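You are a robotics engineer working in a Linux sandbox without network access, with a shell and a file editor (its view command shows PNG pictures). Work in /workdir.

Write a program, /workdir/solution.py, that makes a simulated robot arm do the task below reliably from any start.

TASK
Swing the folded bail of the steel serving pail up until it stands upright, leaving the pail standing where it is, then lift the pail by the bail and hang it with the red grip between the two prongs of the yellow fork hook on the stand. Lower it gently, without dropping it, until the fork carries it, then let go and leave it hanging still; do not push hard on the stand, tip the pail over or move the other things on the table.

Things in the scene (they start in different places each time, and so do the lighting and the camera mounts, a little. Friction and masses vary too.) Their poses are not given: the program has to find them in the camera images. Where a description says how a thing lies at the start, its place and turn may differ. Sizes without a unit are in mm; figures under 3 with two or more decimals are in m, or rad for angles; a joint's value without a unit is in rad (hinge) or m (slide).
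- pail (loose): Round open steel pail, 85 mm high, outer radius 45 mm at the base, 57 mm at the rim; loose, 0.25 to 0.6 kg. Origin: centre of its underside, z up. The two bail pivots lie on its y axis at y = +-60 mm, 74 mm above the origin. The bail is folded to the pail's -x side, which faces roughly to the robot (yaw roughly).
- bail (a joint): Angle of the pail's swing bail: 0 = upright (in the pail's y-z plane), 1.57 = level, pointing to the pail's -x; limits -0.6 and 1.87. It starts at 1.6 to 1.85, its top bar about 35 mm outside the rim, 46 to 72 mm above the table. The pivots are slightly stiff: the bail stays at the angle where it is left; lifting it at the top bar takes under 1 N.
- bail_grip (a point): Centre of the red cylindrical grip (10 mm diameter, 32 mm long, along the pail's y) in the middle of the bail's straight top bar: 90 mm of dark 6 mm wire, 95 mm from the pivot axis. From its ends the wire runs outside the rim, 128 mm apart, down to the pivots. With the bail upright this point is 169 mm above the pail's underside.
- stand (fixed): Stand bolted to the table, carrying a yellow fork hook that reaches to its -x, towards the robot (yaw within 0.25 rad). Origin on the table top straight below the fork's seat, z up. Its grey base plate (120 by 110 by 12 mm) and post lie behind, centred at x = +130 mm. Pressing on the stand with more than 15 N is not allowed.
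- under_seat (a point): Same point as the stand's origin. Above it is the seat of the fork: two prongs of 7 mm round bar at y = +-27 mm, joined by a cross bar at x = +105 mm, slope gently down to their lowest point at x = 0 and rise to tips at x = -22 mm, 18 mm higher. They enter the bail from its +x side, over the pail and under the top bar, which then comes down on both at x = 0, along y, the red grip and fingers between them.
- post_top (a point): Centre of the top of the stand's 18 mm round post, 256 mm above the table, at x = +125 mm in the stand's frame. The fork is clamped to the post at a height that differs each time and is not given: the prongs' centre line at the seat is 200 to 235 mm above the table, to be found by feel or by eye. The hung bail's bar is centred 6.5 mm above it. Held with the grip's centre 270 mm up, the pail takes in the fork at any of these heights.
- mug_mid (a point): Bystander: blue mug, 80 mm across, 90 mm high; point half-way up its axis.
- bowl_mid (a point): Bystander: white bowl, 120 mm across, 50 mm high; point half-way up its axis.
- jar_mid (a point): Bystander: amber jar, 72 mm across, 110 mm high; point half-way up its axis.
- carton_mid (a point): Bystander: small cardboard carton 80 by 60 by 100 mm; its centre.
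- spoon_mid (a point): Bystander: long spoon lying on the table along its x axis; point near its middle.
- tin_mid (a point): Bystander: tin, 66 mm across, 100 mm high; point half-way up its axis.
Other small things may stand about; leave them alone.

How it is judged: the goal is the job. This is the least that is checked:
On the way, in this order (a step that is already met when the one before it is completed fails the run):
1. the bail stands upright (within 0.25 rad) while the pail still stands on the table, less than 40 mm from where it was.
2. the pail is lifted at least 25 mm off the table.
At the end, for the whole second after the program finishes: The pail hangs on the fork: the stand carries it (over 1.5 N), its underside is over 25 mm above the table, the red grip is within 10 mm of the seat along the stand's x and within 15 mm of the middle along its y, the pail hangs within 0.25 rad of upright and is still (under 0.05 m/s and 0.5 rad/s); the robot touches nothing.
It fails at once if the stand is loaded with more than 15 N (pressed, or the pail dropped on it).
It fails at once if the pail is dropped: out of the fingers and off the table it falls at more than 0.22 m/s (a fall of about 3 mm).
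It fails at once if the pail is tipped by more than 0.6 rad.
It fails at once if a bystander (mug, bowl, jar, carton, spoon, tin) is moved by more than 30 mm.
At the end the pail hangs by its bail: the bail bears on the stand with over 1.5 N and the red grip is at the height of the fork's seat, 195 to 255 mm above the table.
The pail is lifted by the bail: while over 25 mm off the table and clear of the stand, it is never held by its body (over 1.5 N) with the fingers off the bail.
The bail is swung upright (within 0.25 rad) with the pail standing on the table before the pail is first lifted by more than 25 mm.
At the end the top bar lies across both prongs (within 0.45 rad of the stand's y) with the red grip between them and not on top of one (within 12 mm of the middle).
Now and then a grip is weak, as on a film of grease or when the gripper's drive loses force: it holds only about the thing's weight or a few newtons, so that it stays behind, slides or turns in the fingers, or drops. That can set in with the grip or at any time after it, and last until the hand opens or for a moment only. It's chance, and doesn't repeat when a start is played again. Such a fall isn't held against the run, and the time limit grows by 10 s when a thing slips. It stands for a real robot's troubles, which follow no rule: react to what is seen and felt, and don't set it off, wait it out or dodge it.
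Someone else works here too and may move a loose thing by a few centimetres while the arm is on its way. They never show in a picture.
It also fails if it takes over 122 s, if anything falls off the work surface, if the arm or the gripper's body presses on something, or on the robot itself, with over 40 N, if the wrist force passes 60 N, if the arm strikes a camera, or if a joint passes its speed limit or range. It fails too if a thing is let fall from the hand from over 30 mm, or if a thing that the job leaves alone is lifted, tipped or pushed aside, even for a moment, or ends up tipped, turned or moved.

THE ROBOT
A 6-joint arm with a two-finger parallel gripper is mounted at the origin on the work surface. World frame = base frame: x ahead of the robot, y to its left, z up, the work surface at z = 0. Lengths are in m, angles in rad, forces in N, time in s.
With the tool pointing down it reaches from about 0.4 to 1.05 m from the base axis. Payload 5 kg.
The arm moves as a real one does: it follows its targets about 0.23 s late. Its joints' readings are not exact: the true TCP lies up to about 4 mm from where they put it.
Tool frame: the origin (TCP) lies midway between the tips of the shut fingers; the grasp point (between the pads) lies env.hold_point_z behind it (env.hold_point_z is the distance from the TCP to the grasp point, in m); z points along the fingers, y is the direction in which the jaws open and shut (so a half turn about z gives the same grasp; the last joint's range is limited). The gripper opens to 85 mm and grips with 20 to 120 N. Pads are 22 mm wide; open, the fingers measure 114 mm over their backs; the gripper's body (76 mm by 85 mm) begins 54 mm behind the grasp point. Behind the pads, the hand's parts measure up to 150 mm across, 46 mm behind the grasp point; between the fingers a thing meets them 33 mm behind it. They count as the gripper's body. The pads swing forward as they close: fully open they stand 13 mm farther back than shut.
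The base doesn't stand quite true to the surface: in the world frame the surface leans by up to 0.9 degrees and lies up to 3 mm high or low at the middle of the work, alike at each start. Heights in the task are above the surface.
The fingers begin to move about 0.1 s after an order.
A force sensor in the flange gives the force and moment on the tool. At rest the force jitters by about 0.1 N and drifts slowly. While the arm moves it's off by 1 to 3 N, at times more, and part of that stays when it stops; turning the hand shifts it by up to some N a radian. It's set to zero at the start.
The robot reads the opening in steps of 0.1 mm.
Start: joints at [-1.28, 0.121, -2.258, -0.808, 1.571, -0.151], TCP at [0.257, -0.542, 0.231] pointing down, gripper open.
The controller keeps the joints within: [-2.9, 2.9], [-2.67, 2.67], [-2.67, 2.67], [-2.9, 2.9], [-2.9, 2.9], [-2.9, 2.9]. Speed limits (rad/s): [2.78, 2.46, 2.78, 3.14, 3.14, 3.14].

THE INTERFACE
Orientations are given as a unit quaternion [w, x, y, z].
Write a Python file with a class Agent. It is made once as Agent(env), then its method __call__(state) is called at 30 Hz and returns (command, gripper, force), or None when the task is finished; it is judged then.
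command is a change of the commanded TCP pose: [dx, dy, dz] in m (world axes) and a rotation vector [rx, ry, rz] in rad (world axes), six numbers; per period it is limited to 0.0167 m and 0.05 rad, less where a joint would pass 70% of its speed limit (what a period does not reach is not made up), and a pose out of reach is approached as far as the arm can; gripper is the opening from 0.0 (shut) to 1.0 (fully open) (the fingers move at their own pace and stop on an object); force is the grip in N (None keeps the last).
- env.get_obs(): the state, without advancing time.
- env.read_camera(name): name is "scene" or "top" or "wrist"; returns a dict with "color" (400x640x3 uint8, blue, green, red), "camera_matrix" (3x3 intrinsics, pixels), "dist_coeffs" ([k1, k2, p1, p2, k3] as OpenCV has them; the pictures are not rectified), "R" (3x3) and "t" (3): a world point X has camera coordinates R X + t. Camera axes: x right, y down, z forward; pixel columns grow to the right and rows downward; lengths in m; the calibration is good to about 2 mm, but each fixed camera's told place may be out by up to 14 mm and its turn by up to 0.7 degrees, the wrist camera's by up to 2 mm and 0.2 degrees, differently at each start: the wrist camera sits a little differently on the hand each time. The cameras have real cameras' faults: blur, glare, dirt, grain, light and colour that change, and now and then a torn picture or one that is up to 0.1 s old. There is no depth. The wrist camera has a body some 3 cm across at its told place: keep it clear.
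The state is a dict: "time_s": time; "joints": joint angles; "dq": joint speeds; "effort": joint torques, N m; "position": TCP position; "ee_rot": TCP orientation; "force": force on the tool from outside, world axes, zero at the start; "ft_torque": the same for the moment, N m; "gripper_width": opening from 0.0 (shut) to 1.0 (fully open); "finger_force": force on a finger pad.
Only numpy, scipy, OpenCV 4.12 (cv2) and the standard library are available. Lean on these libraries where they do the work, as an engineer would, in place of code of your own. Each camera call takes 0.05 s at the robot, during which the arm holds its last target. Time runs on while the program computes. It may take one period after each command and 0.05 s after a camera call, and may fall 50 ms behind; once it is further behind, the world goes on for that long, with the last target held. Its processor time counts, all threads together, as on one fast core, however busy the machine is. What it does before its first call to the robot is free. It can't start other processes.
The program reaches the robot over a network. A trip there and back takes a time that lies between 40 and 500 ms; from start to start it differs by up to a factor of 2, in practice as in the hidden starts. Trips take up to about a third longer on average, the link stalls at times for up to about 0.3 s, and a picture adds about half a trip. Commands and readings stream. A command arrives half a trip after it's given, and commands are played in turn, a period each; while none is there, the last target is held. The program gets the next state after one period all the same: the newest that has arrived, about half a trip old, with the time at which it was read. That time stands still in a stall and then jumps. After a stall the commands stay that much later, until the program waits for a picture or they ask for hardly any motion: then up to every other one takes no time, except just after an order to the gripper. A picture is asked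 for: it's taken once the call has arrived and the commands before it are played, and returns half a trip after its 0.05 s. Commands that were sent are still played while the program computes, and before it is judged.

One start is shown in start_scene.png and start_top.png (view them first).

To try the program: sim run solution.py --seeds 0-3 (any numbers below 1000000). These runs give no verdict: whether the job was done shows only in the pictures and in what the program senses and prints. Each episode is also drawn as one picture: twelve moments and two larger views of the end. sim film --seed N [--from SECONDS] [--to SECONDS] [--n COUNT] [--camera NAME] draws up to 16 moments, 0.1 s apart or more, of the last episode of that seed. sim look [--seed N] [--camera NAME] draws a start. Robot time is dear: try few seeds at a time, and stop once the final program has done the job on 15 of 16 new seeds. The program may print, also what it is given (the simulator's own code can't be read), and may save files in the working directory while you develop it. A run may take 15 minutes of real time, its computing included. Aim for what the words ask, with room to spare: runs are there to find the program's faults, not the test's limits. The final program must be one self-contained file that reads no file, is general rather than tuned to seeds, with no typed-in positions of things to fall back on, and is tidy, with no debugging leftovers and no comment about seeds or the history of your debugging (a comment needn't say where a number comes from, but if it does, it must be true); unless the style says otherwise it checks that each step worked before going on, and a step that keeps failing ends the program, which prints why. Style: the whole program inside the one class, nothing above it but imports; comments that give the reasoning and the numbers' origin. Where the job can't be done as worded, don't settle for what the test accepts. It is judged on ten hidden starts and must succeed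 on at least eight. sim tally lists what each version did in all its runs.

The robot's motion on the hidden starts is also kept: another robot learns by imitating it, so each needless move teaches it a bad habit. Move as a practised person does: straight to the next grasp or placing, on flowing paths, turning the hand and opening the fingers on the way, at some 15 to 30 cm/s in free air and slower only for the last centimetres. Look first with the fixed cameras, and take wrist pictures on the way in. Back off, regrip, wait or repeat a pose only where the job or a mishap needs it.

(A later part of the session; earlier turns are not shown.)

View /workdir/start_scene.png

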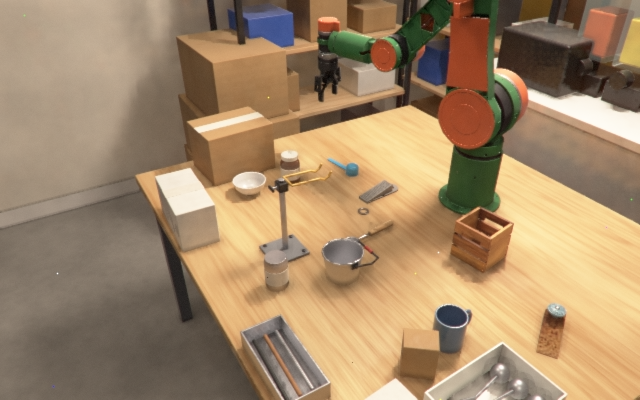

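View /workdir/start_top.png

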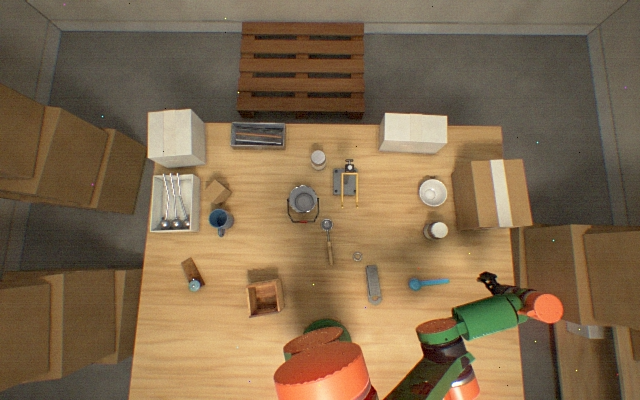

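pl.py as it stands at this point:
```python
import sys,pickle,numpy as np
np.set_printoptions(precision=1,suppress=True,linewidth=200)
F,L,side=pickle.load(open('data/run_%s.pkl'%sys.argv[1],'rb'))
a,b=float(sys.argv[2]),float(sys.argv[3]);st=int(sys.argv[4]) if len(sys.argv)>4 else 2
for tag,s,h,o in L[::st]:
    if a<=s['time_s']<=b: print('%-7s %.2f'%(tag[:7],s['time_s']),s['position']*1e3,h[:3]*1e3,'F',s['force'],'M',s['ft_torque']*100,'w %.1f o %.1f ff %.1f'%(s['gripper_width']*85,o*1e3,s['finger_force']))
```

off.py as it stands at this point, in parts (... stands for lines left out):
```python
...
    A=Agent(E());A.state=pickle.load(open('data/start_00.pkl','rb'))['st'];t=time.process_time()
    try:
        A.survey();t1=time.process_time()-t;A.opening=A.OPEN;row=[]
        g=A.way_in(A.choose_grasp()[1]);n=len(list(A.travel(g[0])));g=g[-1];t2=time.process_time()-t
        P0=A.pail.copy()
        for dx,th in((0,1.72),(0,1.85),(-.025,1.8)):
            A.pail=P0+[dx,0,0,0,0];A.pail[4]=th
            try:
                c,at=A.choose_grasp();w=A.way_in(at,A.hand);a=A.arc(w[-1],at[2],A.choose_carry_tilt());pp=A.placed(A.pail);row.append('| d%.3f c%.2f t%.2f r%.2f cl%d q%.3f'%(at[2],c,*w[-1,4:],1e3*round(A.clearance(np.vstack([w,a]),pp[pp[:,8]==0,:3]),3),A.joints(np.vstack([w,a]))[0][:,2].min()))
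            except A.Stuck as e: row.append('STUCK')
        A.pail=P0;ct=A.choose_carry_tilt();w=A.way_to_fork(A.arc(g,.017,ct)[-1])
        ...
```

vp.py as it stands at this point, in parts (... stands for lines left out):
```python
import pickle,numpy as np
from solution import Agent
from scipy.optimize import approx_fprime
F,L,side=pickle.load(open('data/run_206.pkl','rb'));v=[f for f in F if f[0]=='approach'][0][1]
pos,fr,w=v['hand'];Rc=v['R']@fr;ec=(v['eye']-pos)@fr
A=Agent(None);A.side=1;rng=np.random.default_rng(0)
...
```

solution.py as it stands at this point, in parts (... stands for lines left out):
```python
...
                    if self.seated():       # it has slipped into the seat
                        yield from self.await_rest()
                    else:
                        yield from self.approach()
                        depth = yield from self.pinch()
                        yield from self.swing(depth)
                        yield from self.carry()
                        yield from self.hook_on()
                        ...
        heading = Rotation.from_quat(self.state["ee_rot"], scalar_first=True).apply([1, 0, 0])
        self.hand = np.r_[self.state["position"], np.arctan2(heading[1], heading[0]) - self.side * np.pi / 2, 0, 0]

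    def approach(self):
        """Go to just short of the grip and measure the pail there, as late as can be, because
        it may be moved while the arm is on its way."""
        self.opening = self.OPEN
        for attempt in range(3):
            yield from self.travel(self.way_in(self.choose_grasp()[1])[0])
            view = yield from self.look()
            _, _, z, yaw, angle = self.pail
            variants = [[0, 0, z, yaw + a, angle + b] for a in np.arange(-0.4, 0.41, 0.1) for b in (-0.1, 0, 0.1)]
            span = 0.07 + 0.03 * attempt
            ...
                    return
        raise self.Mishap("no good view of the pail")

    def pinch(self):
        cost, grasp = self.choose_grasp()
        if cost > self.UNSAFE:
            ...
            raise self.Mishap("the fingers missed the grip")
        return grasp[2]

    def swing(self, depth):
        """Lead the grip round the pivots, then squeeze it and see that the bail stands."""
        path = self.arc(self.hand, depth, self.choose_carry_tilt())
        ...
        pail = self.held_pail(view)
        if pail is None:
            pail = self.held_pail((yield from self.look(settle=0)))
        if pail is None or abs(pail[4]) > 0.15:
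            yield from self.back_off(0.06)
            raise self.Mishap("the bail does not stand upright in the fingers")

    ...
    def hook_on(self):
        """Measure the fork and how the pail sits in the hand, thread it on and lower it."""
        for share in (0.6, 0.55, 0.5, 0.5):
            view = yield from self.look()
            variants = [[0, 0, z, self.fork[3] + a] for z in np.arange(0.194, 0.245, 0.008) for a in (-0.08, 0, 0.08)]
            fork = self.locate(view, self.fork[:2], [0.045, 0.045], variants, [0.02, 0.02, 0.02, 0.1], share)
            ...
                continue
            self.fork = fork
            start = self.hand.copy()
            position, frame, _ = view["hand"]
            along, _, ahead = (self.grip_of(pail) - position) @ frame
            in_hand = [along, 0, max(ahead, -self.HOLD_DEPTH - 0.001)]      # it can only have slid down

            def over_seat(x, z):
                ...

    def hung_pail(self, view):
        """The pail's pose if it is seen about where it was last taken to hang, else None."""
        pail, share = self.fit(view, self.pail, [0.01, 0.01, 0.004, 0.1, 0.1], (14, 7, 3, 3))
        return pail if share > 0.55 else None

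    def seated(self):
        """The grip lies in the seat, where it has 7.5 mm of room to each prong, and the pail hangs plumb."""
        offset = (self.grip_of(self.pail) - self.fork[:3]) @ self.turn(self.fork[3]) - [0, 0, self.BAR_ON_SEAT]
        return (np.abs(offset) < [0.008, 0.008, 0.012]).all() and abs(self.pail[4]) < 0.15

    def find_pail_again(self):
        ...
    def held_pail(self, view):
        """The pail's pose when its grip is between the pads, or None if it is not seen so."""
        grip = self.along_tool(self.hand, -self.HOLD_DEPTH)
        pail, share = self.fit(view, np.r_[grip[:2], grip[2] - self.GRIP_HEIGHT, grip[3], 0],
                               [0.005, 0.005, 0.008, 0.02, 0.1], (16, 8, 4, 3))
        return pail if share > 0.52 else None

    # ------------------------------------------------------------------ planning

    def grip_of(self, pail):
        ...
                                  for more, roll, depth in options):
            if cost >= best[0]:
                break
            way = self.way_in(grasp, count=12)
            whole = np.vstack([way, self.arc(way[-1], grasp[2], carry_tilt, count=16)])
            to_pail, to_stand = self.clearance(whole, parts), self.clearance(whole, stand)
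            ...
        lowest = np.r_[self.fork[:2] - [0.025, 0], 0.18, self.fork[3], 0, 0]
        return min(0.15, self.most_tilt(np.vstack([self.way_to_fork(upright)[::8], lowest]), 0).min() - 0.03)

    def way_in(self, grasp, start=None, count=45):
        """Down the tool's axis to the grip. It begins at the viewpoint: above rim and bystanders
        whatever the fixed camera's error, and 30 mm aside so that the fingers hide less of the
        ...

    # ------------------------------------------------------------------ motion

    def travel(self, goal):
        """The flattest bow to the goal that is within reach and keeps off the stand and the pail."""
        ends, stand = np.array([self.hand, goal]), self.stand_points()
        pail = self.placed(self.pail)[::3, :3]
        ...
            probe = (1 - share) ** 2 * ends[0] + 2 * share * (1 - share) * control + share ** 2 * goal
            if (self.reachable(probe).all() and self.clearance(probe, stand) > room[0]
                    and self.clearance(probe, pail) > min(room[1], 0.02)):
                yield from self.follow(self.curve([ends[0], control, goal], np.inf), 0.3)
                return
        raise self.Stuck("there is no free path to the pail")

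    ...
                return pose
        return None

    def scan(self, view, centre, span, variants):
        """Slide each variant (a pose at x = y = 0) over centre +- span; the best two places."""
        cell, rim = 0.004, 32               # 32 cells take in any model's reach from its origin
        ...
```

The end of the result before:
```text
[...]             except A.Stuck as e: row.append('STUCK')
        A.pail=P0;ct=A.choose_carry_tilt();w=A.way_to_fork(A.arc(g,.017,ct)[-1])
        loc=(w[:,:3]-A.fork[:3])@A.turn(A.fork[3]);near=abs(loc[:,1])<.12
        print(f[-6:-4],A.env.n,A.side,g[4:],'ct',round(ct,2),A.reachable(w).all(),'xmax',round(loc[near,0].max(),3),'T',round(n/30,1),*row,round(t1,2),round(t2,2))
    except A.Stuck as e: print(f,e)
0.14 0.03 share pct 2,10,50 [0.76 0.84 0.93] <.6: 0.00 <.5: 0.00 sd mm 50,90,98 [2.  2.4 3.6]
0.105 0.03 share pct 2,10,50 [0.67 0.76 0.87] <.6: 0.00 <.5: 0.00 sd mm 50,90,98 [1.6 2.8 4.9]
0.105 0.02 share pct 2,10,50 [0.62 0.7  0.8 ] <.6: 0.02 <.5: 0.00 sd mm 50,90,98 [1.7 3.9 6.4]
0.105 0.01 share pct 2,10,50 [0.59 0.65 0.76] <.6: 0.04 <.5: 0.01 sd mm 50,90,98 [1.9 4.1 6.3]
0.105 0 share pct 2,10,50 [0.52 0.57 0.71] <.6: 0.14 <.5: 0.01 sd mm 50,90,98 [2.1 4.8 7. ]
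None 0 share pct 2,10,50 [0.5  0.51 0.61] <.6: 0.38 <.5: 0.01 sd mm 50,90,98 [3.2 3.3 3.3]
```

```bash
cd /workdir && cat > near.py <<'E'
from solution import *
import pickle,glob
I=[]
for f in sorted(glob.glob('data/start_*')):
    d=pickle.load(open(f,'rb'))
    class E:
        def read_camera(s,n): return d.get(n,d['top'])
    A=Agent(E());A.state=pickle.load(open('data/start_00.pkl','rb'))['st'];A.survey();g=A.grip_of(A.pail)
    u=np.linspace(.18,-.18,220);grid=np.stack(np.broadcast_arrays(g[0]+u[:,None],g[1]+u,0.1),-1)
    im=cv2.remap(d['top']['color'],A.project(d['top'],grid).astype(np.float32),None,cv2.INTER_CUBIC)
    cv2.circle(im,(110,110),int(.075/.36*220),(0,255,0),1);I.append(im)
cv2.imwrite('t.png',np.vstack([np.hstack(I[i:i+8]) for i in range(0,48,8)]))
E
python3 near.py
```

View /workdir/t.png

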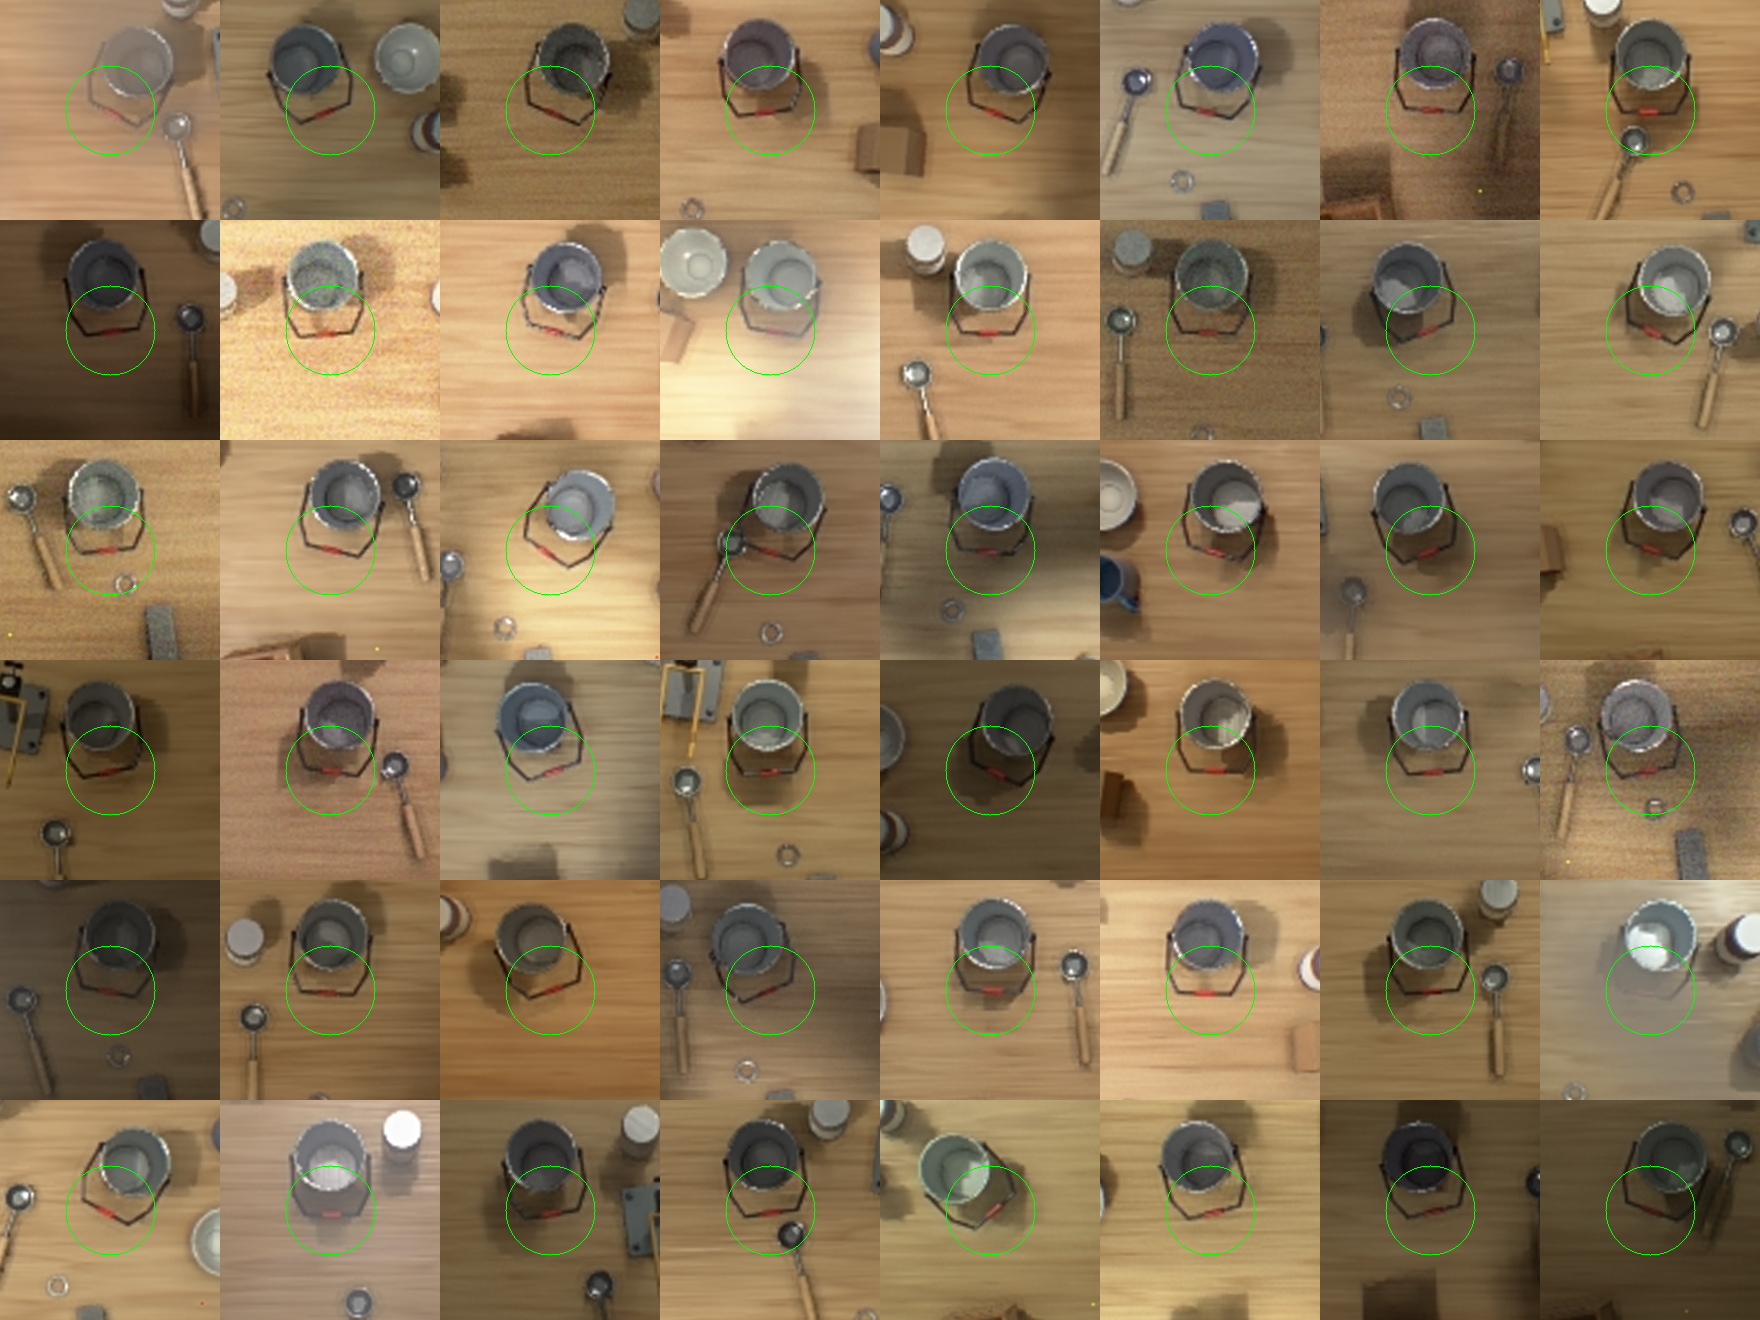

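```bash
cd /workdir && cp solution.py v5.py && python3 - <<'E'
exec(open('ed.py').read())
rep('''                        yield from self.approach()
                        depth = yield from self.pinch()
''','''                        depth = yield from self.take_grip()
''')
cut('''    def approach(self):''','''            view = yield from self.look()
            _, _, z''','''    def take_grip(self):
        """Returns how deep between the pads the grip is held."""
        for _ in range(3):
            yield from self.approach()
            cost, grasp = self.choose_grasp()
            if cost > self.UNSAFE:
                raise self.Stuck("no way of taking the grip is within reach and clear of pail and stand")
            if (yield from self.pinch(grasp)):
                return grasp[2]
            print(f"At {self.state['time_s']:.1f} s: the grip is not between the pads.")
            yield from self.back_off(0.06)
        raise self.Mishap("three tries at the grip have failed")

    def approach(self):
        """Go to just short of the grip and measure the pail there, as late as can be, because
        it may be moved while the arm is on its way. The last 35 mm come down from above, so that
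        the way there passes over the bystanders."""
        self.opening = self.OPEN
        for attempt in range(3):
            grasp = self.choose_grasp()[1]
            yield from self.travel(self.viewpoint(grasp, 0.035), self.viewpoint(grasp))
''')
cut('''    def pinch(self):''','''    def swing(''','''    def pinch(self, grasp):
        """True if the grip is then both felt and seen between the pads."""
        path = self.way_in(grasp, self.hand)
        rest = self.state["force"]

        def bumped():   # in motion the sensor errs by 3 N and at times more
            return np.linalg.norm(self.state["force"] - rest) > 10

        left = np.linalg.norm(path[:, :3] - path[-1, :3], axis=1)
        if (yield from self.follow(path, np.clip(0.04 + 2.5 * left, 0, 0.2), until=bumped)):
            return False
        yield from self.wait(0.15)      # the arm lags by 0.23 s, the fingers by 0.1 s
        self.opening = self.PINCH
        view = yield from self.look(settle=0.15)        # while the fingers close
        pail = self.refit(view, self.pail, [0.005, 0.005, 0.003, 0.05, 0.05])
        if pail is not None and not self.between_pads(pail, view):
            self.pail = pail
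            return False
        return (yield from self.wait(1.2, until=lambda: self.width() < 0.012 and self.state["finger_force"] > 1))

''')
rep('''        if pail is None or abs(pail[4]) > 0.15:
''','''        if pail is None or abs(pail[4]) > 0.15 or not self.between_pads(pail, view):
''')
rep('''            position, frame, _ = view["hand"]
            along, _, ahead = (self.grip_of(pail) - position) @ frame
''','''            along, _, ahead = self.grip_in_hand(pail, view)
''')
cut('''        pail, share = self.fit(view, self.pail, [0.01, 0.01, 0.004''','''    def seated(''','''        return self.refit(view, self.pail, [0.01, 0.01, 0.004, 0.1, 0.1])

''')
cut('''        pail, share = self.fit(view, np.r_[grip[:2]''','''    # ------------------------------------------------------------------ planning''','''        guess = np.r_[grip[:2], grip[2] - self.GRIP_HEIGHT, grip[3], 0]
        return self.refit(view, guess, [0.005, 0.005, 0.008, 0.02, 0.1])

    def grip_in_hand(self, pail, view):
        position, frame, _ = view["hand"]
        return (self.grip_of(pail) - position) @ frame

    def between_pads(self, pail, view):
        """More than 8 mm off along the grip, the 22 mm pads would not pass between the prongs."""
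        along, across, ahead = self.grip_in_hand(pail, view)
        return abs(along) < 0.008 and abs(across) < self.OPEN / 2 and ahead < -0.002

''')
rep('''"""The grip lies in the seat, where it has 7.5 mm of room to each prong, and the pail hangs plumb."""''',
'''"""The pail hangs plumb with its grip in the seat: 7.5 mm of room to each prong, seen to 2 mm."""''')
rep("[0.008, 0.008, 0.012]","[0.008, 0.0095, 0.012]")
rep("way = self.way_in(grasp, count=12)","way = self.way_in(grasp, self.viewpoint(grasp), count=12)")
cut('''    def way_in(''','''    def arc(''','''    def viewpoint(self, grasp, more=0):
        """Back along the tool's axis until the fingertips are 20 mm above the rim, so that they
        are clear of the pail wherever it really stands, and 30 mm aside to hide less of it.
        Leaning a little less than it could keeps the elbow off its limit on the way there."""
        aim = np.r_[self.grip_of(self.pail), self.pail[3], grasp[:2]]
        height = 0.105 + 0.014 * abs(grasp[1])          # roll lowers one corner of the pads
        back = max(0.04, (height - aim[2]) / -self.frame(aim)[2, 2]) + more
        aim[:3] -= 0.03 * self.side * self.turn(aim[3])[:, 1]
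        return self.eased(aim[None], -back)[0] - [0, 0, 0, 0, 0.06, 0]

    def way_in(self, grasp, start, count=45):
        """Onto the tool's axis within the first 30 mm, and then down it to the grip."""
        aim = np.r_[self.grip_of(self.pail), self.pail[3], grasp[:2]]
        back = max(0.04, (start[2] - aim[2]) / -self.frame(aim)[2, 2])
        depth = np.linspace(-back, grasp[2], count)
        fade = np.clip(1 - (depth + back) / 0.03, 0, 1)[:, None] ** 2
        path = self.eased(aim + fade * (self.along_tool(start, back) - aim), depth)
        return path + fade * (start - path[0])

''')
rep('''    def travel(self, goal):
        """The flattest bow to the goal that is within reach and keeps off the stand and the pail."""''',
'''    def travel(self, goal, onward=None):
        """The flattest bow to the goal that is within reach and keeps off the stand and the pail.
        Given a pose onward, its last 40 mm bend to there without a stop."""''')
rep('''                yield from self.follow(self.curve([ends[0], control, goal], np.inf), 0.3)
''','''                path = self.curve([ends[0], control, goal], np.inf)
                if onward is not None:
                    path = np.vstack([path[:-20], self.curve([path[-20:][0], goal, onward], np.inf)])
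                yield from self.follow(path, 0.3)
''')
rep('''    def scan(self''','''    def refit(self, view, guess, spread):
        """The pose where the model is expected or, if it matches poorly there, within 40 mm."""
        fits = [self.fit(view, guess, spread, (16, 8, 4, 3))]
        if fits[0][1] < 0.7:
            places = self.scan(view, guess[:2], [0.04, 0.04], [[0, 0, *guess[2:]]])
            fits += [self.fit(view, place, spread, (8, 4, 3, 3)) for place in places]
        pose, share = max(fits, key=lambda fit: fit[1])
        return pose if share > 0.55 else None

    def scan(self''')
save()
o=open('off.py').read()
o=o.replace("g=A.way_in(A.choose_grasp()[1]);n=len(list(A.travel(g[0])));g=g[-1]","gr=A.choose_grasp()[1];n=len(list(A.travel(A.viewpoint(gr,.035),A.viewpoint(gr))));g=A.way_in(gr,A.hand)[-1];vz=A.hand[2]").replace("'T',","'vz %.3f'%vz,'T',").replace("A.joints(np.vstack([w,a]))[0][:,2].min()))","A.joints(np.vstack([w,a]))[0][:,2].min())+('' if A.reachable(np.vstack([w,a]),-.004).all() else 'UNREACH'))")
open('off.py','w').write(o)
E
OMP_NUM_THREADS=1 python3 off.py | cut -c1-190; python3 pl.py 203 25.2 26.9 1 | cut -c1-150
python3 - <<'E'
import pickle,numpy as np,time
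from solution import Agent
np.set_printoptions(precision=1,suppress=True)
for sd in [206,203,100,101,102,103,104,105,106,107,110,111]:
    F,L,side=pickle.load(open('data/run_%d.pkl'%sd,'rb'));A=Agent(None);A.side=side
    for tag,v,g,sp,re,(p,sh),t in F:
        if tag in('swing','hook_on') and len(g)==5 and (sd==206 or sh<.75):
            V=A.view(v,.005,v['hand']);t0=time.process_time();q=A.refit(V,g,sp);print(sd,tag,round(sh,2),A.grip_in_hand(p,V)*1e3,None if q is None else A.grip_in_hand(q,V)*1e3,round(time.process_time()-t0,3))
F,L,side=pickle.load(open('data/run_206.pkl','rb'));A.side=side;A.fork=[f[5][0] for f in F if len(f[2])==4][-1]
for dy in (0,.005,.009,.014):
  for dx in (0,.02):
    A.pail=np.r_[A.fork[:3]+A.turn(A.fork[3])@[dx,dy,.007-.169],A.fork[3],0];print(dx,dy,A.choose_grasp())
E
```

```text
00 1 1 [0.42 0.  ] ct 0.12 True xmax -0.06 vz 0.105 T 3.7 | d0.017 c0.15 t0.42 r0.00 cl4 q-2.486 | d0.017 c0.30 t0.45 r-0.15 cl4 q-2.486 | d0.017 c0.00 t0.30 r0.00 cl4 q-2.486 0.14 0.22
01 1 -1 [0.45 0.  ] ct 0.15 True xmax -0.06 vz 0.105 T 1.9 | d0.017 c0.15 t0.45 r0.00 cl4 q-2.558 | d0.017 c0.15 t0.45 r0.00 cl4 q-2.558 | d0.017 c0.00 t0.30 r0.00 cl4 q-2.558 0.13 0.17
02 1 1 [0.4 0. ] ct 0.15 True xmax -0.06 vz 0.105 T 3.2 | d0.017 c0.16 t0.40 r0.00 cl4 q-2.503 | d0.017 c0.30 t0.44 r-0.15 cl4 q-2.503 | d0.017 c0.00 t0.30 r0.00 cl4 q-2.503 0.12 0.17
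03 1 -1 [0.45 0.  ] ct 0.14 True xmax -0.06 vz 0.105 T 2.0 | d0.017 c0.15 t0.45 r0.00 cl4 q-2.532 | d0.017 c0.15 t0.41 r0.00 cl4 q-2.532 | d0.017 c0.00 t0.30 r0.00 cl4 q-2.532 0.12 0.16
04 1 1 [0.44 0.  ] ct 0.15 True xmax -0.06 vz 0.105 T 3.8 | d0.017 c0.15 t0.44 r0.00 cl4 q-2.499 | d0.017 c0.20 t0.39 r0.00 cl5 q-2.499 | d0.017 c0.00 t0.30 r0.00 cl4 q-2.499 0.12 0.18
05 1 -1 [0.3 0. ] ct 0.15 True xmax -0.06 vz 0.106 T 2.3 | d0.017 c0.19 t0.30 r0.00 cl4 q-2.653 | d0.013 c0.32 t0.30 r0.00 cl5 q-2.654 | d0.017 c0.00 t0.30 r0.00 cl4 q-2.661 0.11 0.16
06 1 -1 [ 0.3 -0.6] ct 0.15 True xmax -0.06 vz 0.113 T 3.9 | d0.017 c0.77 t0.30 r-0.60 cl3 q-2.660 | d0.017 c0.90 t0.45 r-0.60 cl4 q-2.661 | d0.017 c1.16 t0.45 r-0.90 cl3 q-2.660 0.84 1.22
07 1 -1 [0.3 0. ] ct 0.15 True xmax -0.06 vz 0.106 T 2.6 | d0.017 c0.19 t0.30 r0.00 cl4 q-2.654 | d0.013 c0.32 t0.30 r0.00 cl5 q-2.655 | d0.017 c0.00 t0.30 r0.00 cl4 q-2.661 0.12 0.16
08 1 1 [0.3 0. ] ct 0.15 True xmax -0.06 vz 0.105 T 3.1 | d0.017 c0.19 t0.30 r0.00 cl4 q-2.657 | d0.013 c0.32 t0.30 r0.00 cl5 q-2.657 | d0.017 c0.00 t0.30 r0.00 cl4 q-2.661 0.12 0.17
09 1 -1 [0.4 0. ] ct 0.15 True xmax -0.06 vz 0.105 T 2.3 | d0.017 c0.17 t0.40 r0.00 cl4 q-2.397 | d0.017 c0.30 t0.44 r0.15 cl4 q-2.397 | d0.017 c0.00 t0.30 r0.00 cl4 q-2.397 0.12 0.16
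10 1 1 [0.3 0. ] ct 0.13 True xmax -0.06 vz 0.107 T 3.3 | d0.017 c0.19 t0.30 r0.00 cl4 q-2.649 | d0.017 c0.30 t0.42 r-0.15 cl4 q-2.650 | d0.017 c0.00 t0.30 r0.00 cl4 q-2.661 0.12 0.17
11 1 1 [0.3 0. ] ct 0.15 True xmax -0.054 vz 0.105 T 3.8 | d0.017 c0.16 t0.40 r0.00 cl4 q-2.575 | d0.017 c0.30 t0.44 r-0.15 cl4 q-2.575 | d0.017 c0.00 t0.30 r0.00 cl4 q-2.575 0.13 0.19
12 1 -1 [0.3 0. ] ct 0.15 True xmax -0.06 vz 0.105 T 2.6 | d0.017 c0.19 t0.30 r0.00 cl4 q-2.506 | d0.013 c0.32 t0.30 r0.00 cl5 q-2.506 | d0.017 c0.00 t0.30 r0.00 cl4 q-2.530 0.12 0.17
13 1 -1 [0.3 0. ] ct 0.15 True xmax -0.06 vz 0.105 T 2.5 | d0.017 c0.19 t0.30 r0.00 cl4 q-2.531 | d0.013 c0.32 t0.30 r0.00 cl5 q-2.531 | d0.017 c0.00 t0.30 r0.00 cl4 q-2.551 0.12 0.16
14 1 -1 [0.45 0.  ] ct 0.15 True xmax -0.05 vz 0.110 T 2.2 | d0.017 c0.15 t0.45 r0.00 cl4 q-2.660 | d0.017 c0.15 t0.45 r0.00 cl4 q-2.660 | d0.017 c0.00 t0.30 r0.00 cl4 q-2.660 0.12 0.16
15 1 1 [0.3 0. ] ct 0.15 True xmax -0.06 vz 0.105 T 3.1 | d0.017 c0.18 t0.39 r0.00 cl4 q-2.651 | d0.017 c0.30 t0.44 r-0.15 cl4 q-2.651 | d0.017 c0.00 t0.30 r0.00 cl4 q-2.651 0.12 0.17
16 1 1 [0.27 0.6 ] ct 0.15 True xmax -0.051 vz 0.113 T 2.8 | d0.017 c0.87 t0.27 r0.60 cl3 q-2.660 | d0.010 c1.59 t0.30 r0.60 cl2 q-2.660 | d0.010 c101.91 t0.16 r0.60 cl1 q-2.660 1.15 1.6
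17 1 1 [ 0.3 -0.3] ct 0.1 True xmax -0.06 vz 0.111 T 3.1 | d0.017 c0.38 t0.30 r-0.30 cl4 q-2.660 | d0.017 c0.45 t0.45 r-0.30 cl5 q-2.660 | d0.017 c1.20 t0.45 r-0.60 cl3 q-2.660 0.21 0.29
18 1 -1 [0.3 0. ] ct 0.15 True xmax -0.06 vz 0.105 T 2.3 | d0.017 c0.19 t0.30 r0.00 cl4 q-2.572 | d0.013 c0.32 t0.30 r0.00 cl5 q-2.573 | d0.017 c0.00 t0.30 r0.00 cl4 q-2.607 0.13 0.17
19 1 -1 [0.3 0. ] ct 0.09 True xmax -0.06 vz 0.105 T 2.5 | d0.017 c0.19 t0.30 r0.00 cl4 q-2.600 | d0.013 c0.32 t0.30 r0.00 cl5 q-2.600 | d0.017 c0.00 t0.30 r0.00 cl4 q-2.629 0.12 0.17
20 1 -1 [0.3 0. ] ct 0.15 True xmax -0.053 vz 0.107 T 2.1 | d0.017 c0.19 t0.30 r0.00 cl4 q-2.660 | d0.017 c0.30 t0.42 r0.15 cl4 q-2.661 | d0.017 c0.00 t0.30 r0.00 cl4 q-2.661 0.13 0.17
21 1 1 [0.41 0.  ] ct 0.15 True xmax -0.06 vz 0.105 T 3.8 | d0.017 c0.15 t0.42 r0.00 cl4 q-2.443 | d0.017 c0.30 t0.45 r-0.15 cl4 q-2.443 | d0.017 c0.00 t0.30 r0.00 cl4 q-2.443 0.13 0.19
22 1 -1 [0.45 0.  ] ct 0.14 True xmax -0.06 vz 0.105 T 2.4 | d0.017 c0.15 t0.45 r0.00 cl4 q-2.566 | d0.017 c0.15 t0.40 r0.00 cl5 q-2.566 | d0.017 c0.00 t0.30 r0.00 cl4 q-2.566 0.12 0.17
23 1 1 [0.3 0. ] ct 0.15 True xmax -0.06 vz 0.107 T 3.3 | d0.017 c0.16 t0.40 r0.00 cl4 q-2.661 | d0.017 c0.30 t0.45 r-0.15 cl4 q-2.661 | d0.017 c0.00 t0.30 r0.00 cl5 q-2.661 0.13 0.18
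24 1 -1 [0.3 0. ] ct 0.11 True xmax -0.06 vz 0.105 T 2.5 | d0.017 c0.19 t0.30 r0.00 cl4 q-2.539 | d0.017 c0.30 t0.42 r0.15 cl4 q-2.543 | d0.017 c0.00 t0.30 r0.00 cl4 q-2.554 0.13 0.17
25 1 1 [0.3  0.15] ct 0.13 True xmax -0.06 vz 0.109 T 2.8 | d0.017 c0.15 t0.30 r0.15 cl5 q-2.661 | d0.013 c0.32 t0.30 r0.00 cl5 q-2.661 | d0.017 c0.30 t0.35 r-0.15 cl5 q-2.661 0.12 0.16
26 1 1 [0.3 0. ] ct 0.09 True xmax -0.05 vz 0.107 T 3.5 | d0.017 c0.19 t0.30 r0.00 cl4 q-2.661 | d0.013 c0.32 t0.30 r0.00 cl5 q-2.661 | d0.017 c0.07 t0.30 r0.00 cl5 q-2.661 0.13 0.2
27 1 -1 [0.3 0. ] ct 0.12 True xmax -0.06 vz 0.105 T 2.5 | d0.017 c0.19 t0.30 r0.00 cl4 q-2.639 | d0.013 c0.32 t0.30 r0.00 cl5 q-2.639 | d0.017 c0.00 t0.30 r0.00 cl4 q-2.652 0.12 0.17
28 1 1 [0.3 0. ] ct -0.09 True xmax -0.06 vz 0.105 T 3.6 | d0.017 c0.15 t0.45 r0.00 cl4 q-2.342 | d0.017 c0.15 t0.41 r0.00 cl4 q-2.342 | d0.017 c0.00 t0.30 r0.00 cl4 q-2.342 0.1 0.14
29 1 1 [0.3 0. ] ct 0.09 True xmax -0.06 vz 0.105 T 3.6 | d0.017 c0.19 t0.30 r0.00 cl4 q-2.617 | d0.013 c0.32 t0.30 r0.00 cl5 q-2.617 | d0.017 c0.00 t0.30 r0.00 cl4 q-2.617 0.12 0.18
30 1 1 [0.3 0. ] ct 0.15 True xmax -0.06 vz 0.105 T 3.9 | d0.017 c0.19 t0.30 r0.00 cl4 q-2.572 | d0.013 c0.32 t0.30 r0.00 cl5 q-2.572 | d0.017 c0.00 t0.30 r0.00 cl4 q-2.579 0.12 0.21
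31 1 -1 [0.16 0.  ] ct 0.15 True xmax -0.06 vz 0.107 T 2.4 | d0.017 c0.00 t0.16 r0.00 cl5 q-2.661 | d0.013 c0.32 t0.30 r0.00 cl5 q-2.662 | d0.010 c1.20 t0.23 r0.45 cl4 q-2.660 0.09 0.11
32 1 -1 [0.3 0. ] ct 0.15 True xmax -0.049 vz 0.107 T 2.5 | d0.017 c0.19 t0.30 r0.00 cl4 q-2.661 | d0.013 c0.32 t0.30 r0.00 cl5 q-2.661 | d0.017 c0.00 t0.28 r0.00 cl5 q-2.662 0.12 0.16
33 1 -1 [0.3 0. ] ct 0.15 True xmax -0.06 vz 0.105 T 2.4 | d0.017 c0.19 t0.30 r0.00 cl4 q-2.524 | d0.013 c0.32 t0.30 r0.00 cl5 q-2.524 | d0.017 c0.00 t0.30 r0.00 cl4 q-2.544 0.12 0.17
34 1 1 [ 0.3  -0.45] ct 0.15 True xmax -0.05 vz 0.114 T 3.4 | d0.017 c0.55 t0.30 r-0.45 cl4 q-2.667 | d0.010 c1.07 t0.36 r-0.45 cl6 q-2.661 | d0.017 c1.64 t0.45 r-0.75 cl3 q-2.661 0.39 0.57
35 1 -1 [0.45 0.  ] ct 0.15 True xmax -0.06 vz 0.108 T 2.2 | d0.017 c0.15 t0.45 r0.00 cl4 q-2.650 | d0.017 c0.15 t0.45 r0.00 cl4 q-2.651 | d0.017 c0.00 t0.30 r0.00 cl4 q-2.657 0.11 0.16
36 1 1 [0.3 0. ] ct 0.15 True xmax -0.06 vz 0.107 T 3.1 | d0.017 c0.19 t0.30 r0.00 cl4 q-2.661 | d0.013 c0.32 t0.30 r0.00 cl5 q-2.661 | d0.017 c0.03 t0.30 r0.00 cl5 q-2.661 0.12 0.17
37 1 -1 [0.39 0.  ] ct 0.15 True xmax -0.06 vz 0.105 T 2.1 | d0.017 c0.18 t0.39 r0.00 cl4 q-2.440 | d0.017 c0.30 t0.43 r0.15 cl4 q-2.440 | d0.017 c0.00 t0.30 r0.00 cl4 q-2.440 0.12 0.17
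38 1 1 [0.3 0. ] ct 0.15 True xmax -0.06 vz 0.106 T 2.9 | d0.017 c0.19 t0.30 r0.00 cl4 q-2.659 | d0.013 c0.32 t0.30 r0.00 cl5 q-2.660 | d0.017 c0.00 t0.30 r0.00 cl4 q-2.661 0.11 0.16
39 1 -1 [0.3 0. ] ct 0.15 True xmax -0.06 vz 0.105 T 2.1 | d0.017 c0.19 t0.30 r0.00 cl4 q-2.469 | d0.013 c0.32 t0.30 r0.00 cl5 q-2.469 | d0.017 c0.00 t0.30 r0.00 cl4 q-2.487 0.11 0.16
40 1 -1 [0.3 0. ] ct 0.09 True xmax -0.06 vz 0.105 T 2.1 | d0.017 c0.19 t0.30 r0.00 cl4 q-2.619 | d0.013 c0.32 t0.30 r0.00 cl5 q-2.619 | d0.017 c0.00 t0.30 r0.00 cl4 q-2.642 0.13 0.17
41 1 1 [0.3 0. ] ct 0.15 True xmax -0.06 vz 0.105 T 3.0 | d0.017 c0.19 t0.30 r0.00 cl4 q-2.438 | d0.013 c0.32 t0.30 r0.00 cl5 q-2.438 | d0.017 c0.00 t0.30 r0.00 cl4 q-2.461 0.12 0.16
42 1 1 [0.3 0. ] ct -0.08 True xmax -0.06 vz 0.105 T 3.6 | d0.017 c0.16 t0.30 r0.00 cl4 q-2.435 | d0.013 c0.32 t0.30 r0.00 cl5 q-2.435 | d0.017 c0.00 t0.30 r0.00 cl4 q-2.464 0.12 0.22
43 1 1 [0.3 0. ] ct 0.12 True xmax -0.06 vz 0.105 T 3.4 | d0.017 c0.19 t0.30 r0.00 cl4 q-2.563 | d0.013 c0.32 t0.30 r0.00 cl5 q-2.563 | d0.017 c0.00 t0.30 r0.00 cl4 q-2.592 0.14 0.23
44 1 1 [0.3 0. ] ct 0.15 True xmax -0.06 vz 0.106 T 3.6 | d0.017 c0.19 t0.30 r0.00 cl4 q-2.661 | d0.017 c0.30 t0.42 r0.15 cl4 q-2.661 | d0.017 c0.07 t0.30 r0.00 cl5 q-2.661 0.14 0.2
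45 1 1 [0.3 0. ] ct 0.03 True xmax -0.06 vz 0.105 T 3.8 | d0.017 c0.18 t0.30 r0.00 cl4 q-2.597 | d0.013 c0.32 t0.30 r0.00 cl5 q-2.597 | d0.017 c0.00 t0.30 r0.00 cl4 q-2.610 0.14 0.24
46 1 1 [0.3 0. ] ct 0.15 True xmax -0.06 vz 0.107 T 3.1 | d0.017 c0.19 t0.30 r0.00 cl4 q-2.661 | d0.013 c0.32 t0.30 r0.00 cl5 q-2.661 | d0.017 c0.06 t0.30 r0.00 cl5 q-2.661 0.13 0.18
47 1 1 [0.21 0.  ] ct 0.12 True xmax -0.06 vz 0.107 T 3.0 | d0.017 c0.00 t0.22 r0.00 cl5 q-2.661 | d0.017 c0.30 t0.42 r-0.15 cl5 q-2.661 | d0.013 c0.54 t0.30 r-0.30 cl6 q-2.660 0.08 0.12
touch_d 25.22 [ 483.6 -216.5  194.4] [ 483.6 -216.4  193.3] F [ 3.1  1.6 -3.8] M [-4.6  9.4 -4.3] w 8.4 o 0.0 ff 38.9
touch_d 25.25 [ 483.6 -216.5  194.3] [ 483.6 -216.4  193.3] F [ 2.9  1.8 -3.9] M [-5.2  9.5 -4.2] w 8.4 o 0.0 ff 38.9
touch_d 25.28 [ 483.6 -216.5  194.3] [ 483.6 -216.4  193.2] F [ 2.8  2.  -3.9] M [-5.2 10.1 -4.8] w 8.4 o 0.0 ff 38.9
touch_d 25.32 [ 483.6 -216.5  194.2] [ 483.6 -216.4  193.2] F [ 2.6  1.7 -3.8] M [-4.3  9.5 -4.2] w 8.4 o 0.0 ff 38.9
touch_d 25.35 [ 483.6 -216.5  194.2] [ 483.6 -216.4  193.1] F [ 2.9  1.6 -3.9] M [-4.2 10.3 -3.8] w 8.4 o 0.0 ff 38.9
touch_d 25.38 [ 483.6 -216.5  194.1] [ 483.6 -216.4  193.1] F [ 3.3  1.9 -3.8] M [-3.6 11.  -3.8] w 8.4 o 0.0 ff 38.9
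touch_d 25.42 [ 483.6 -216.5  194.1] [ 483.6 -216.4  193. ] F [ 2.9  1.2 -3.6] M [-3.2  9.5 -3.5] w 8.4 o 0.0 ff 38.9
touch_d 25.45 [ 483.6 -216.5  194. ] [ 483.6 -216.4  193. ] F [ 2.9  1.3 -3.6] M [-3.8 10.7 -3.4] w 8.4 o 0.0 ff 38.9
touch_d 25.48 [ 483.6 -216.5  194. ] [ 483.6 -216.4  192.9] F [ 2.9  1.4 -3.4] M [-3.2 10.6 -3.1] w 8.4 o 0.0 ff 38.9
touch_d 25.51 [ 483.6 -216.5  194. ] [ 483.6 -216.4  192.9] F [ 2.9  1.3 -3.6] M [-3.7 10.3 -3.7] w 8.4 o 0.0 ff 38.9
touch_d 25.55 [ 483.6 -216.5  193.9] [ 483.6 -216.4  192.8] F [ 2.8  1.7 -3.4] M [-3.4 10.7 -3.7] w 8.4 o 0.0 ff 38.9
touch_d 25.58 [ 483.6 -216.5  193.8] [ 483.6 -216.4  192.8] F [ 2.7  1.3 -3.5] M [-2.8 10.2 -3. ] w 8.4 o 0.0 ff 38.9
touch_d 25.61 [ 483.6 -216.5  193.8] [ 483.6 -216.4  192.7] F [ 3.   1.1 -3.6] M [-2.9  9.9 -3.3] w 8.4 o 0.0 ff 38.9
touch_d 25.65 [ 483.6 -216.5  193.7] [ 483.6 -216.4  192.7] F [ 2.9  1.4 -3.7] M [-2.9  9.6 -3.6] w 8.4 o 0.0 ff 38.9
touch_d 25.68 [ 483.6 -216.5  193.7] [ 483.6 -216.4  192.6] F [ 2.5  1.3 -3.8] M [-3.   8.8 -2.6] w 8.4 o 0.0 ff 38.9
touch_d 25.71 [ 483.6 -216.5  193.6] [ 483.6 -216.4  192.6] F [ 2.5  1.3 -3.7] M [-3.1  9.4 -3.3] w 8.4 o 0.0 ff 38.9
touch_d 25.75 [ 483.6 -216.5  193.6] [ 483.6 -216.4  192.5] F [ 2.5  1.3 -3.9] M [-3.8  9.  -3.6] w 8.4 o 0.0 ff 38.9
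touch_d 25.78 [ 483.6 -216.5  193.5] [ 483.6 -216.4  192.5] F [ 2.5  1.2 -4.1] M [-3.   9.  -2.6] w 8.4 o 0.0 ff 38.9
touch_d 25.82 [ 483.6 -216.5  193.5] [ 483.6 -216.4  192.4] F [ 2.8  1.2 -3.9] M [-3.   9.7 -2.9] w 8.4 o 0.0 ff 38.9
touch_d 25.84 [ 483.6 -216.5  193.4] [ 483.6 -216.4  192.4] F [ 2.6  1.1 -3.6] M [-2.5  9.4 -2.5] w 8.4 o 0.0 ff 38.9
touch_d 25.88 [ 483.6 -216.5  193.4] [ 483.6 -216.4  192.3] F [ 2.6  1.1 -4. ] M [-2.1  9.4 -3.3] w 8.4 o 0.0 ff 38.9
touch_d 25.92 [ 483.6 -216.5  193.3] [ 483.6 -216.4  192.3] F [ 2.6  1.1 -3.6] M [-2.8  9.2 -2.4] w 8.4 o 0.0 ff 38.9
touch_d 25.95 [ 483.6 -216.5  193.3] [ 483.6 -216.4  192.2] F [ 2.8  0.9 -4. ] M [-2.9  8.5 -2.8] w 8.4 o 0.0 ff 38.9
touch_d 25.98 [ 483.6 -216.5  193.2] [ 483.6 -216.4  192.2] F [ 2.6  0.7 -3.6] M [-2.7  9.  -2.4] w 8.4 o 0.0 ff 38.9
touch_d 26.02 [ 483.6 -216.5  193.2] [ 483.6 -216.4  192.1] F [ 2.4  1.1 -3.5] M [-2.4 10.2 -3.3] w 8.4 o 0.0 ff 38.9
touch_d 26.05 [ 483.7 -216.5  193.2] [ 483.6 -216.4  192.1] F [ 2.5  1.4 -3. ] M [-0.5 11.2 -2.7] w 8.4 o 0.0 ff 38.9
touch_d 26.08 [ 483.7 -216.5  193.1] [ 483.6 -216.4  192. ] F [ 2.4  1.5 -2.8] M [ 1.7 13.3 -3.2] w 8.4 o 0.0 ff 38.9
touch_d 26.12 [ 483.7 -216.5  193.1] [ 483.6 -216.4  192.3] F [ 2.2  1.7 -2.1] M [ 3.2 16.  -3.7] w 8.4 o 0.0 ff 38.9
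let_go  26.15 [ 483.7 -216.5  193.1] [ 483.6 -216.4  192.3] F [ 2.2  1.8 -1.6] M [ 6.8 18.5 -2.8] w 8.4 o 24.0 ff 39.0
let_go  26.18 [ 483.7 -216.5  193.1] [ 483.6 -216.4  192.3] F [ 2.1  2.  -1. ] M [10.3 21.4 -2.7] w 8.4 o 24.0 ff 39.0
let_go  26.22 [ 483.7 -216.5  193. ] [ 483.6 -216.4  192.3] F [ 1.9  2.  -0.5] M [13.7 25.2 -2.1] w 8.4 o 24.0 ff 39.1
let_go  26.24 [ 483.7 -216.5  193. ] [ 483.6 -216.4  192.3] F [ 1.7  1.8 -0.2] M [16.6 28.1 -1.9] w 8.4 o 24.0 ff 39.1
let_go  26.28 [ 483.8 -216.5  193. ] [ 483.6 -216.4  192.3] F [1.7 2.  0.9] M [20.8 31.3 -2.3] w 8.4 o 24.0 ff 39.2
let_go  26.32 [ 483.8 -216.6  192.9] [ 483.6 -216.4  192.3] F [0.9 2.1 1.7] M [25.3 37.  -1.7] w 8.4 o 24.0 ff 39.3
let_go  26.34 [ 483.8 -216.6  192.9] [ 483.6 -216.4  192.3] F [0.9 2.3 2.2] M [29.  38.7 -1.5] w 8.4 o 24.0 ff 39.3
let_go  26.38 [ 483.8 -216.6  192.9] [ 483.6 -216.4  192.3] F [0.7 2.8 3.2] M [34.7 47.5 -1.4] w 8.4 o 24.0 ff 39.4
let_go  26.42 [ 483.8 -216.6  192.9] [ 483.6 -216.4  192.3] F [0.8 3.  4.2] M [37.3 50.  -2. ] w 8.4 o 24.0 ff 39.5
let_go  26.45 [ 483.8 -216.6  192.8] [ 483.6 -216.4  192.3] F [0.2 3.4 5.4] M [43.1 57.5 -1.3] w 8.4 o 24.0 ff 39.6
let_go  26.48 [ 483.8 -216.6  192.8] [ 483.6 -216.4  192.3] F [-0.   3.3  6.4] M [47.4 62.2 -1.2] w 8.4 o 24.0 ff 39.7
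let_go  26.51 [ 483.8 -216.6  192.8] [ 483.6 -216.4  192.3] F [0.2 3.5 6.7] M [49.  60.4 -1.1] w 8.4 o 24.0 ff 39.7
let_go  26.55 [ 483.8 -216.6  192.8] [ 483.6 -216.4  192.3] F [2.4 1.  3.5] M [ 0.8 15.  -2.5] w 8.9 o 24.0 ff 18.3
let_go  26.58 [ 483.8 -216.6  192.7] [ 483.6 -216.4  192.3] F [2.7 0.6 0.3] M [-1.8 10.5 -2.6] w 13.1 o 24.0 ff 0.0
let_go  26.62 [ 483.8 -216.6  192.7] [ 483.6 -216.4  192.5] F [2.8 0.9 0.2] M [-1.5 10.8 -2.5] w 18.0 o 24.0 ff 0.0
let_go  26.65 [ 483.8 -216.6  192.7] [ 483.6 -216.4  192.9] F [2.8 0.8 0.4] M [-1.9 11.6 -3. ] w 22.7 o 24.0 ff 0.0
let_go  26.68 [ 483.8 -216.6  192.7] [ 483.6 -216.4  193.7] F [2.9 0.8 0. ] M [-2.1  9.9 -2.7] w 23.9 o 24.0 ff 0.0
let_go  26.72 [ 483.8 -216.6  192.7] [ 483.6 -216.4  194.9] F [2.8 1.1 0.1] M [-2.2 10.4 -2.3] w 24.0 o 24.0 ff 0.0
let_go  26.74 [ 483.8 -216.6  192.7] [ 483.5 -216.4  196.9] F [ 2.7  1.1 -0.1] M [-2.6 10.2 -3.1] w 24.0 o 24.0 ff 0.0
let_go  26.78 [ 483.8 -216.6  192.7] [ 483.5 -216.4  199.5] F [2.8 0.9 0. ] M [-2.1 10.1 -2.9] w 24.0 o 24.0 ff 0.0
let_go  26.82 [ 483.8 -216.6  192.7] [ 483.4 -216.4  202.9] F [ 2.8  1.2 -0.2] M [-2.1 10.3 -2.2] w 24.0 o 24.0 ff 0.0
let_go  26.85 [ 483.8 -216.6  192.7] [ 483.4 -216.4  207.1] F [3.  1.  0.2] M [-2.2 10.1 -2.5] w 24.0 o 24.0 ff 0.0
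let_go  26.88 [ 483.7 -216.5  192.6] [ 483.3 -216.4  212. ] F [3.  1.  0.1] M [-2.5 10.4 -2.7] w 24.0 o 24.0 ff 0.0
206 swing 0.5 [ 2.9 -2.4 -3.9] [ 20.1  -1.1 -14.6] 0.062
206 swing 0.59 [ 6.6 -1.8 -4.9] [ 18.9  -0.2 -15. ] 0.061
206 hook_on 0.51 [ 5.  -2.1 -2.1] [ 19.3  -0.5 -14.5] 0.057
206 hook_on 0.65 [12.1 -1.2 -9.7] [ 16.6  -0.  -14.6] 0.058
0 0 (np.float64(0.40500000000000036), (0.15, np.float64(0.0), 0.017))
0.02 0 (np.float64(0.40500000000000047), (0.15, np.float64(0.0), 0.017))
0 0.005 (np.float64(0.4800000000000003), (0.15, np.float64(0.0), 0.017))
0.02 0.005 (np.float64(0.4800000000000002), (0.15, np.float64(0.0), 0.017))
0 0.009 (np.float64(0.5400000000000004), (0.15, np.float64(0.0), 0.017))
0.02 0.009 (np.float64(0.5400000000000003), (0.15, np.float64(0.0), 0.017))
0 0.014 (np.float64(100.615), (0.15, np.float64(0.0), 0.017))
0.02 0.014 (np.float64(100.615), (0.15, np.float64(0.0), 0.017))
```

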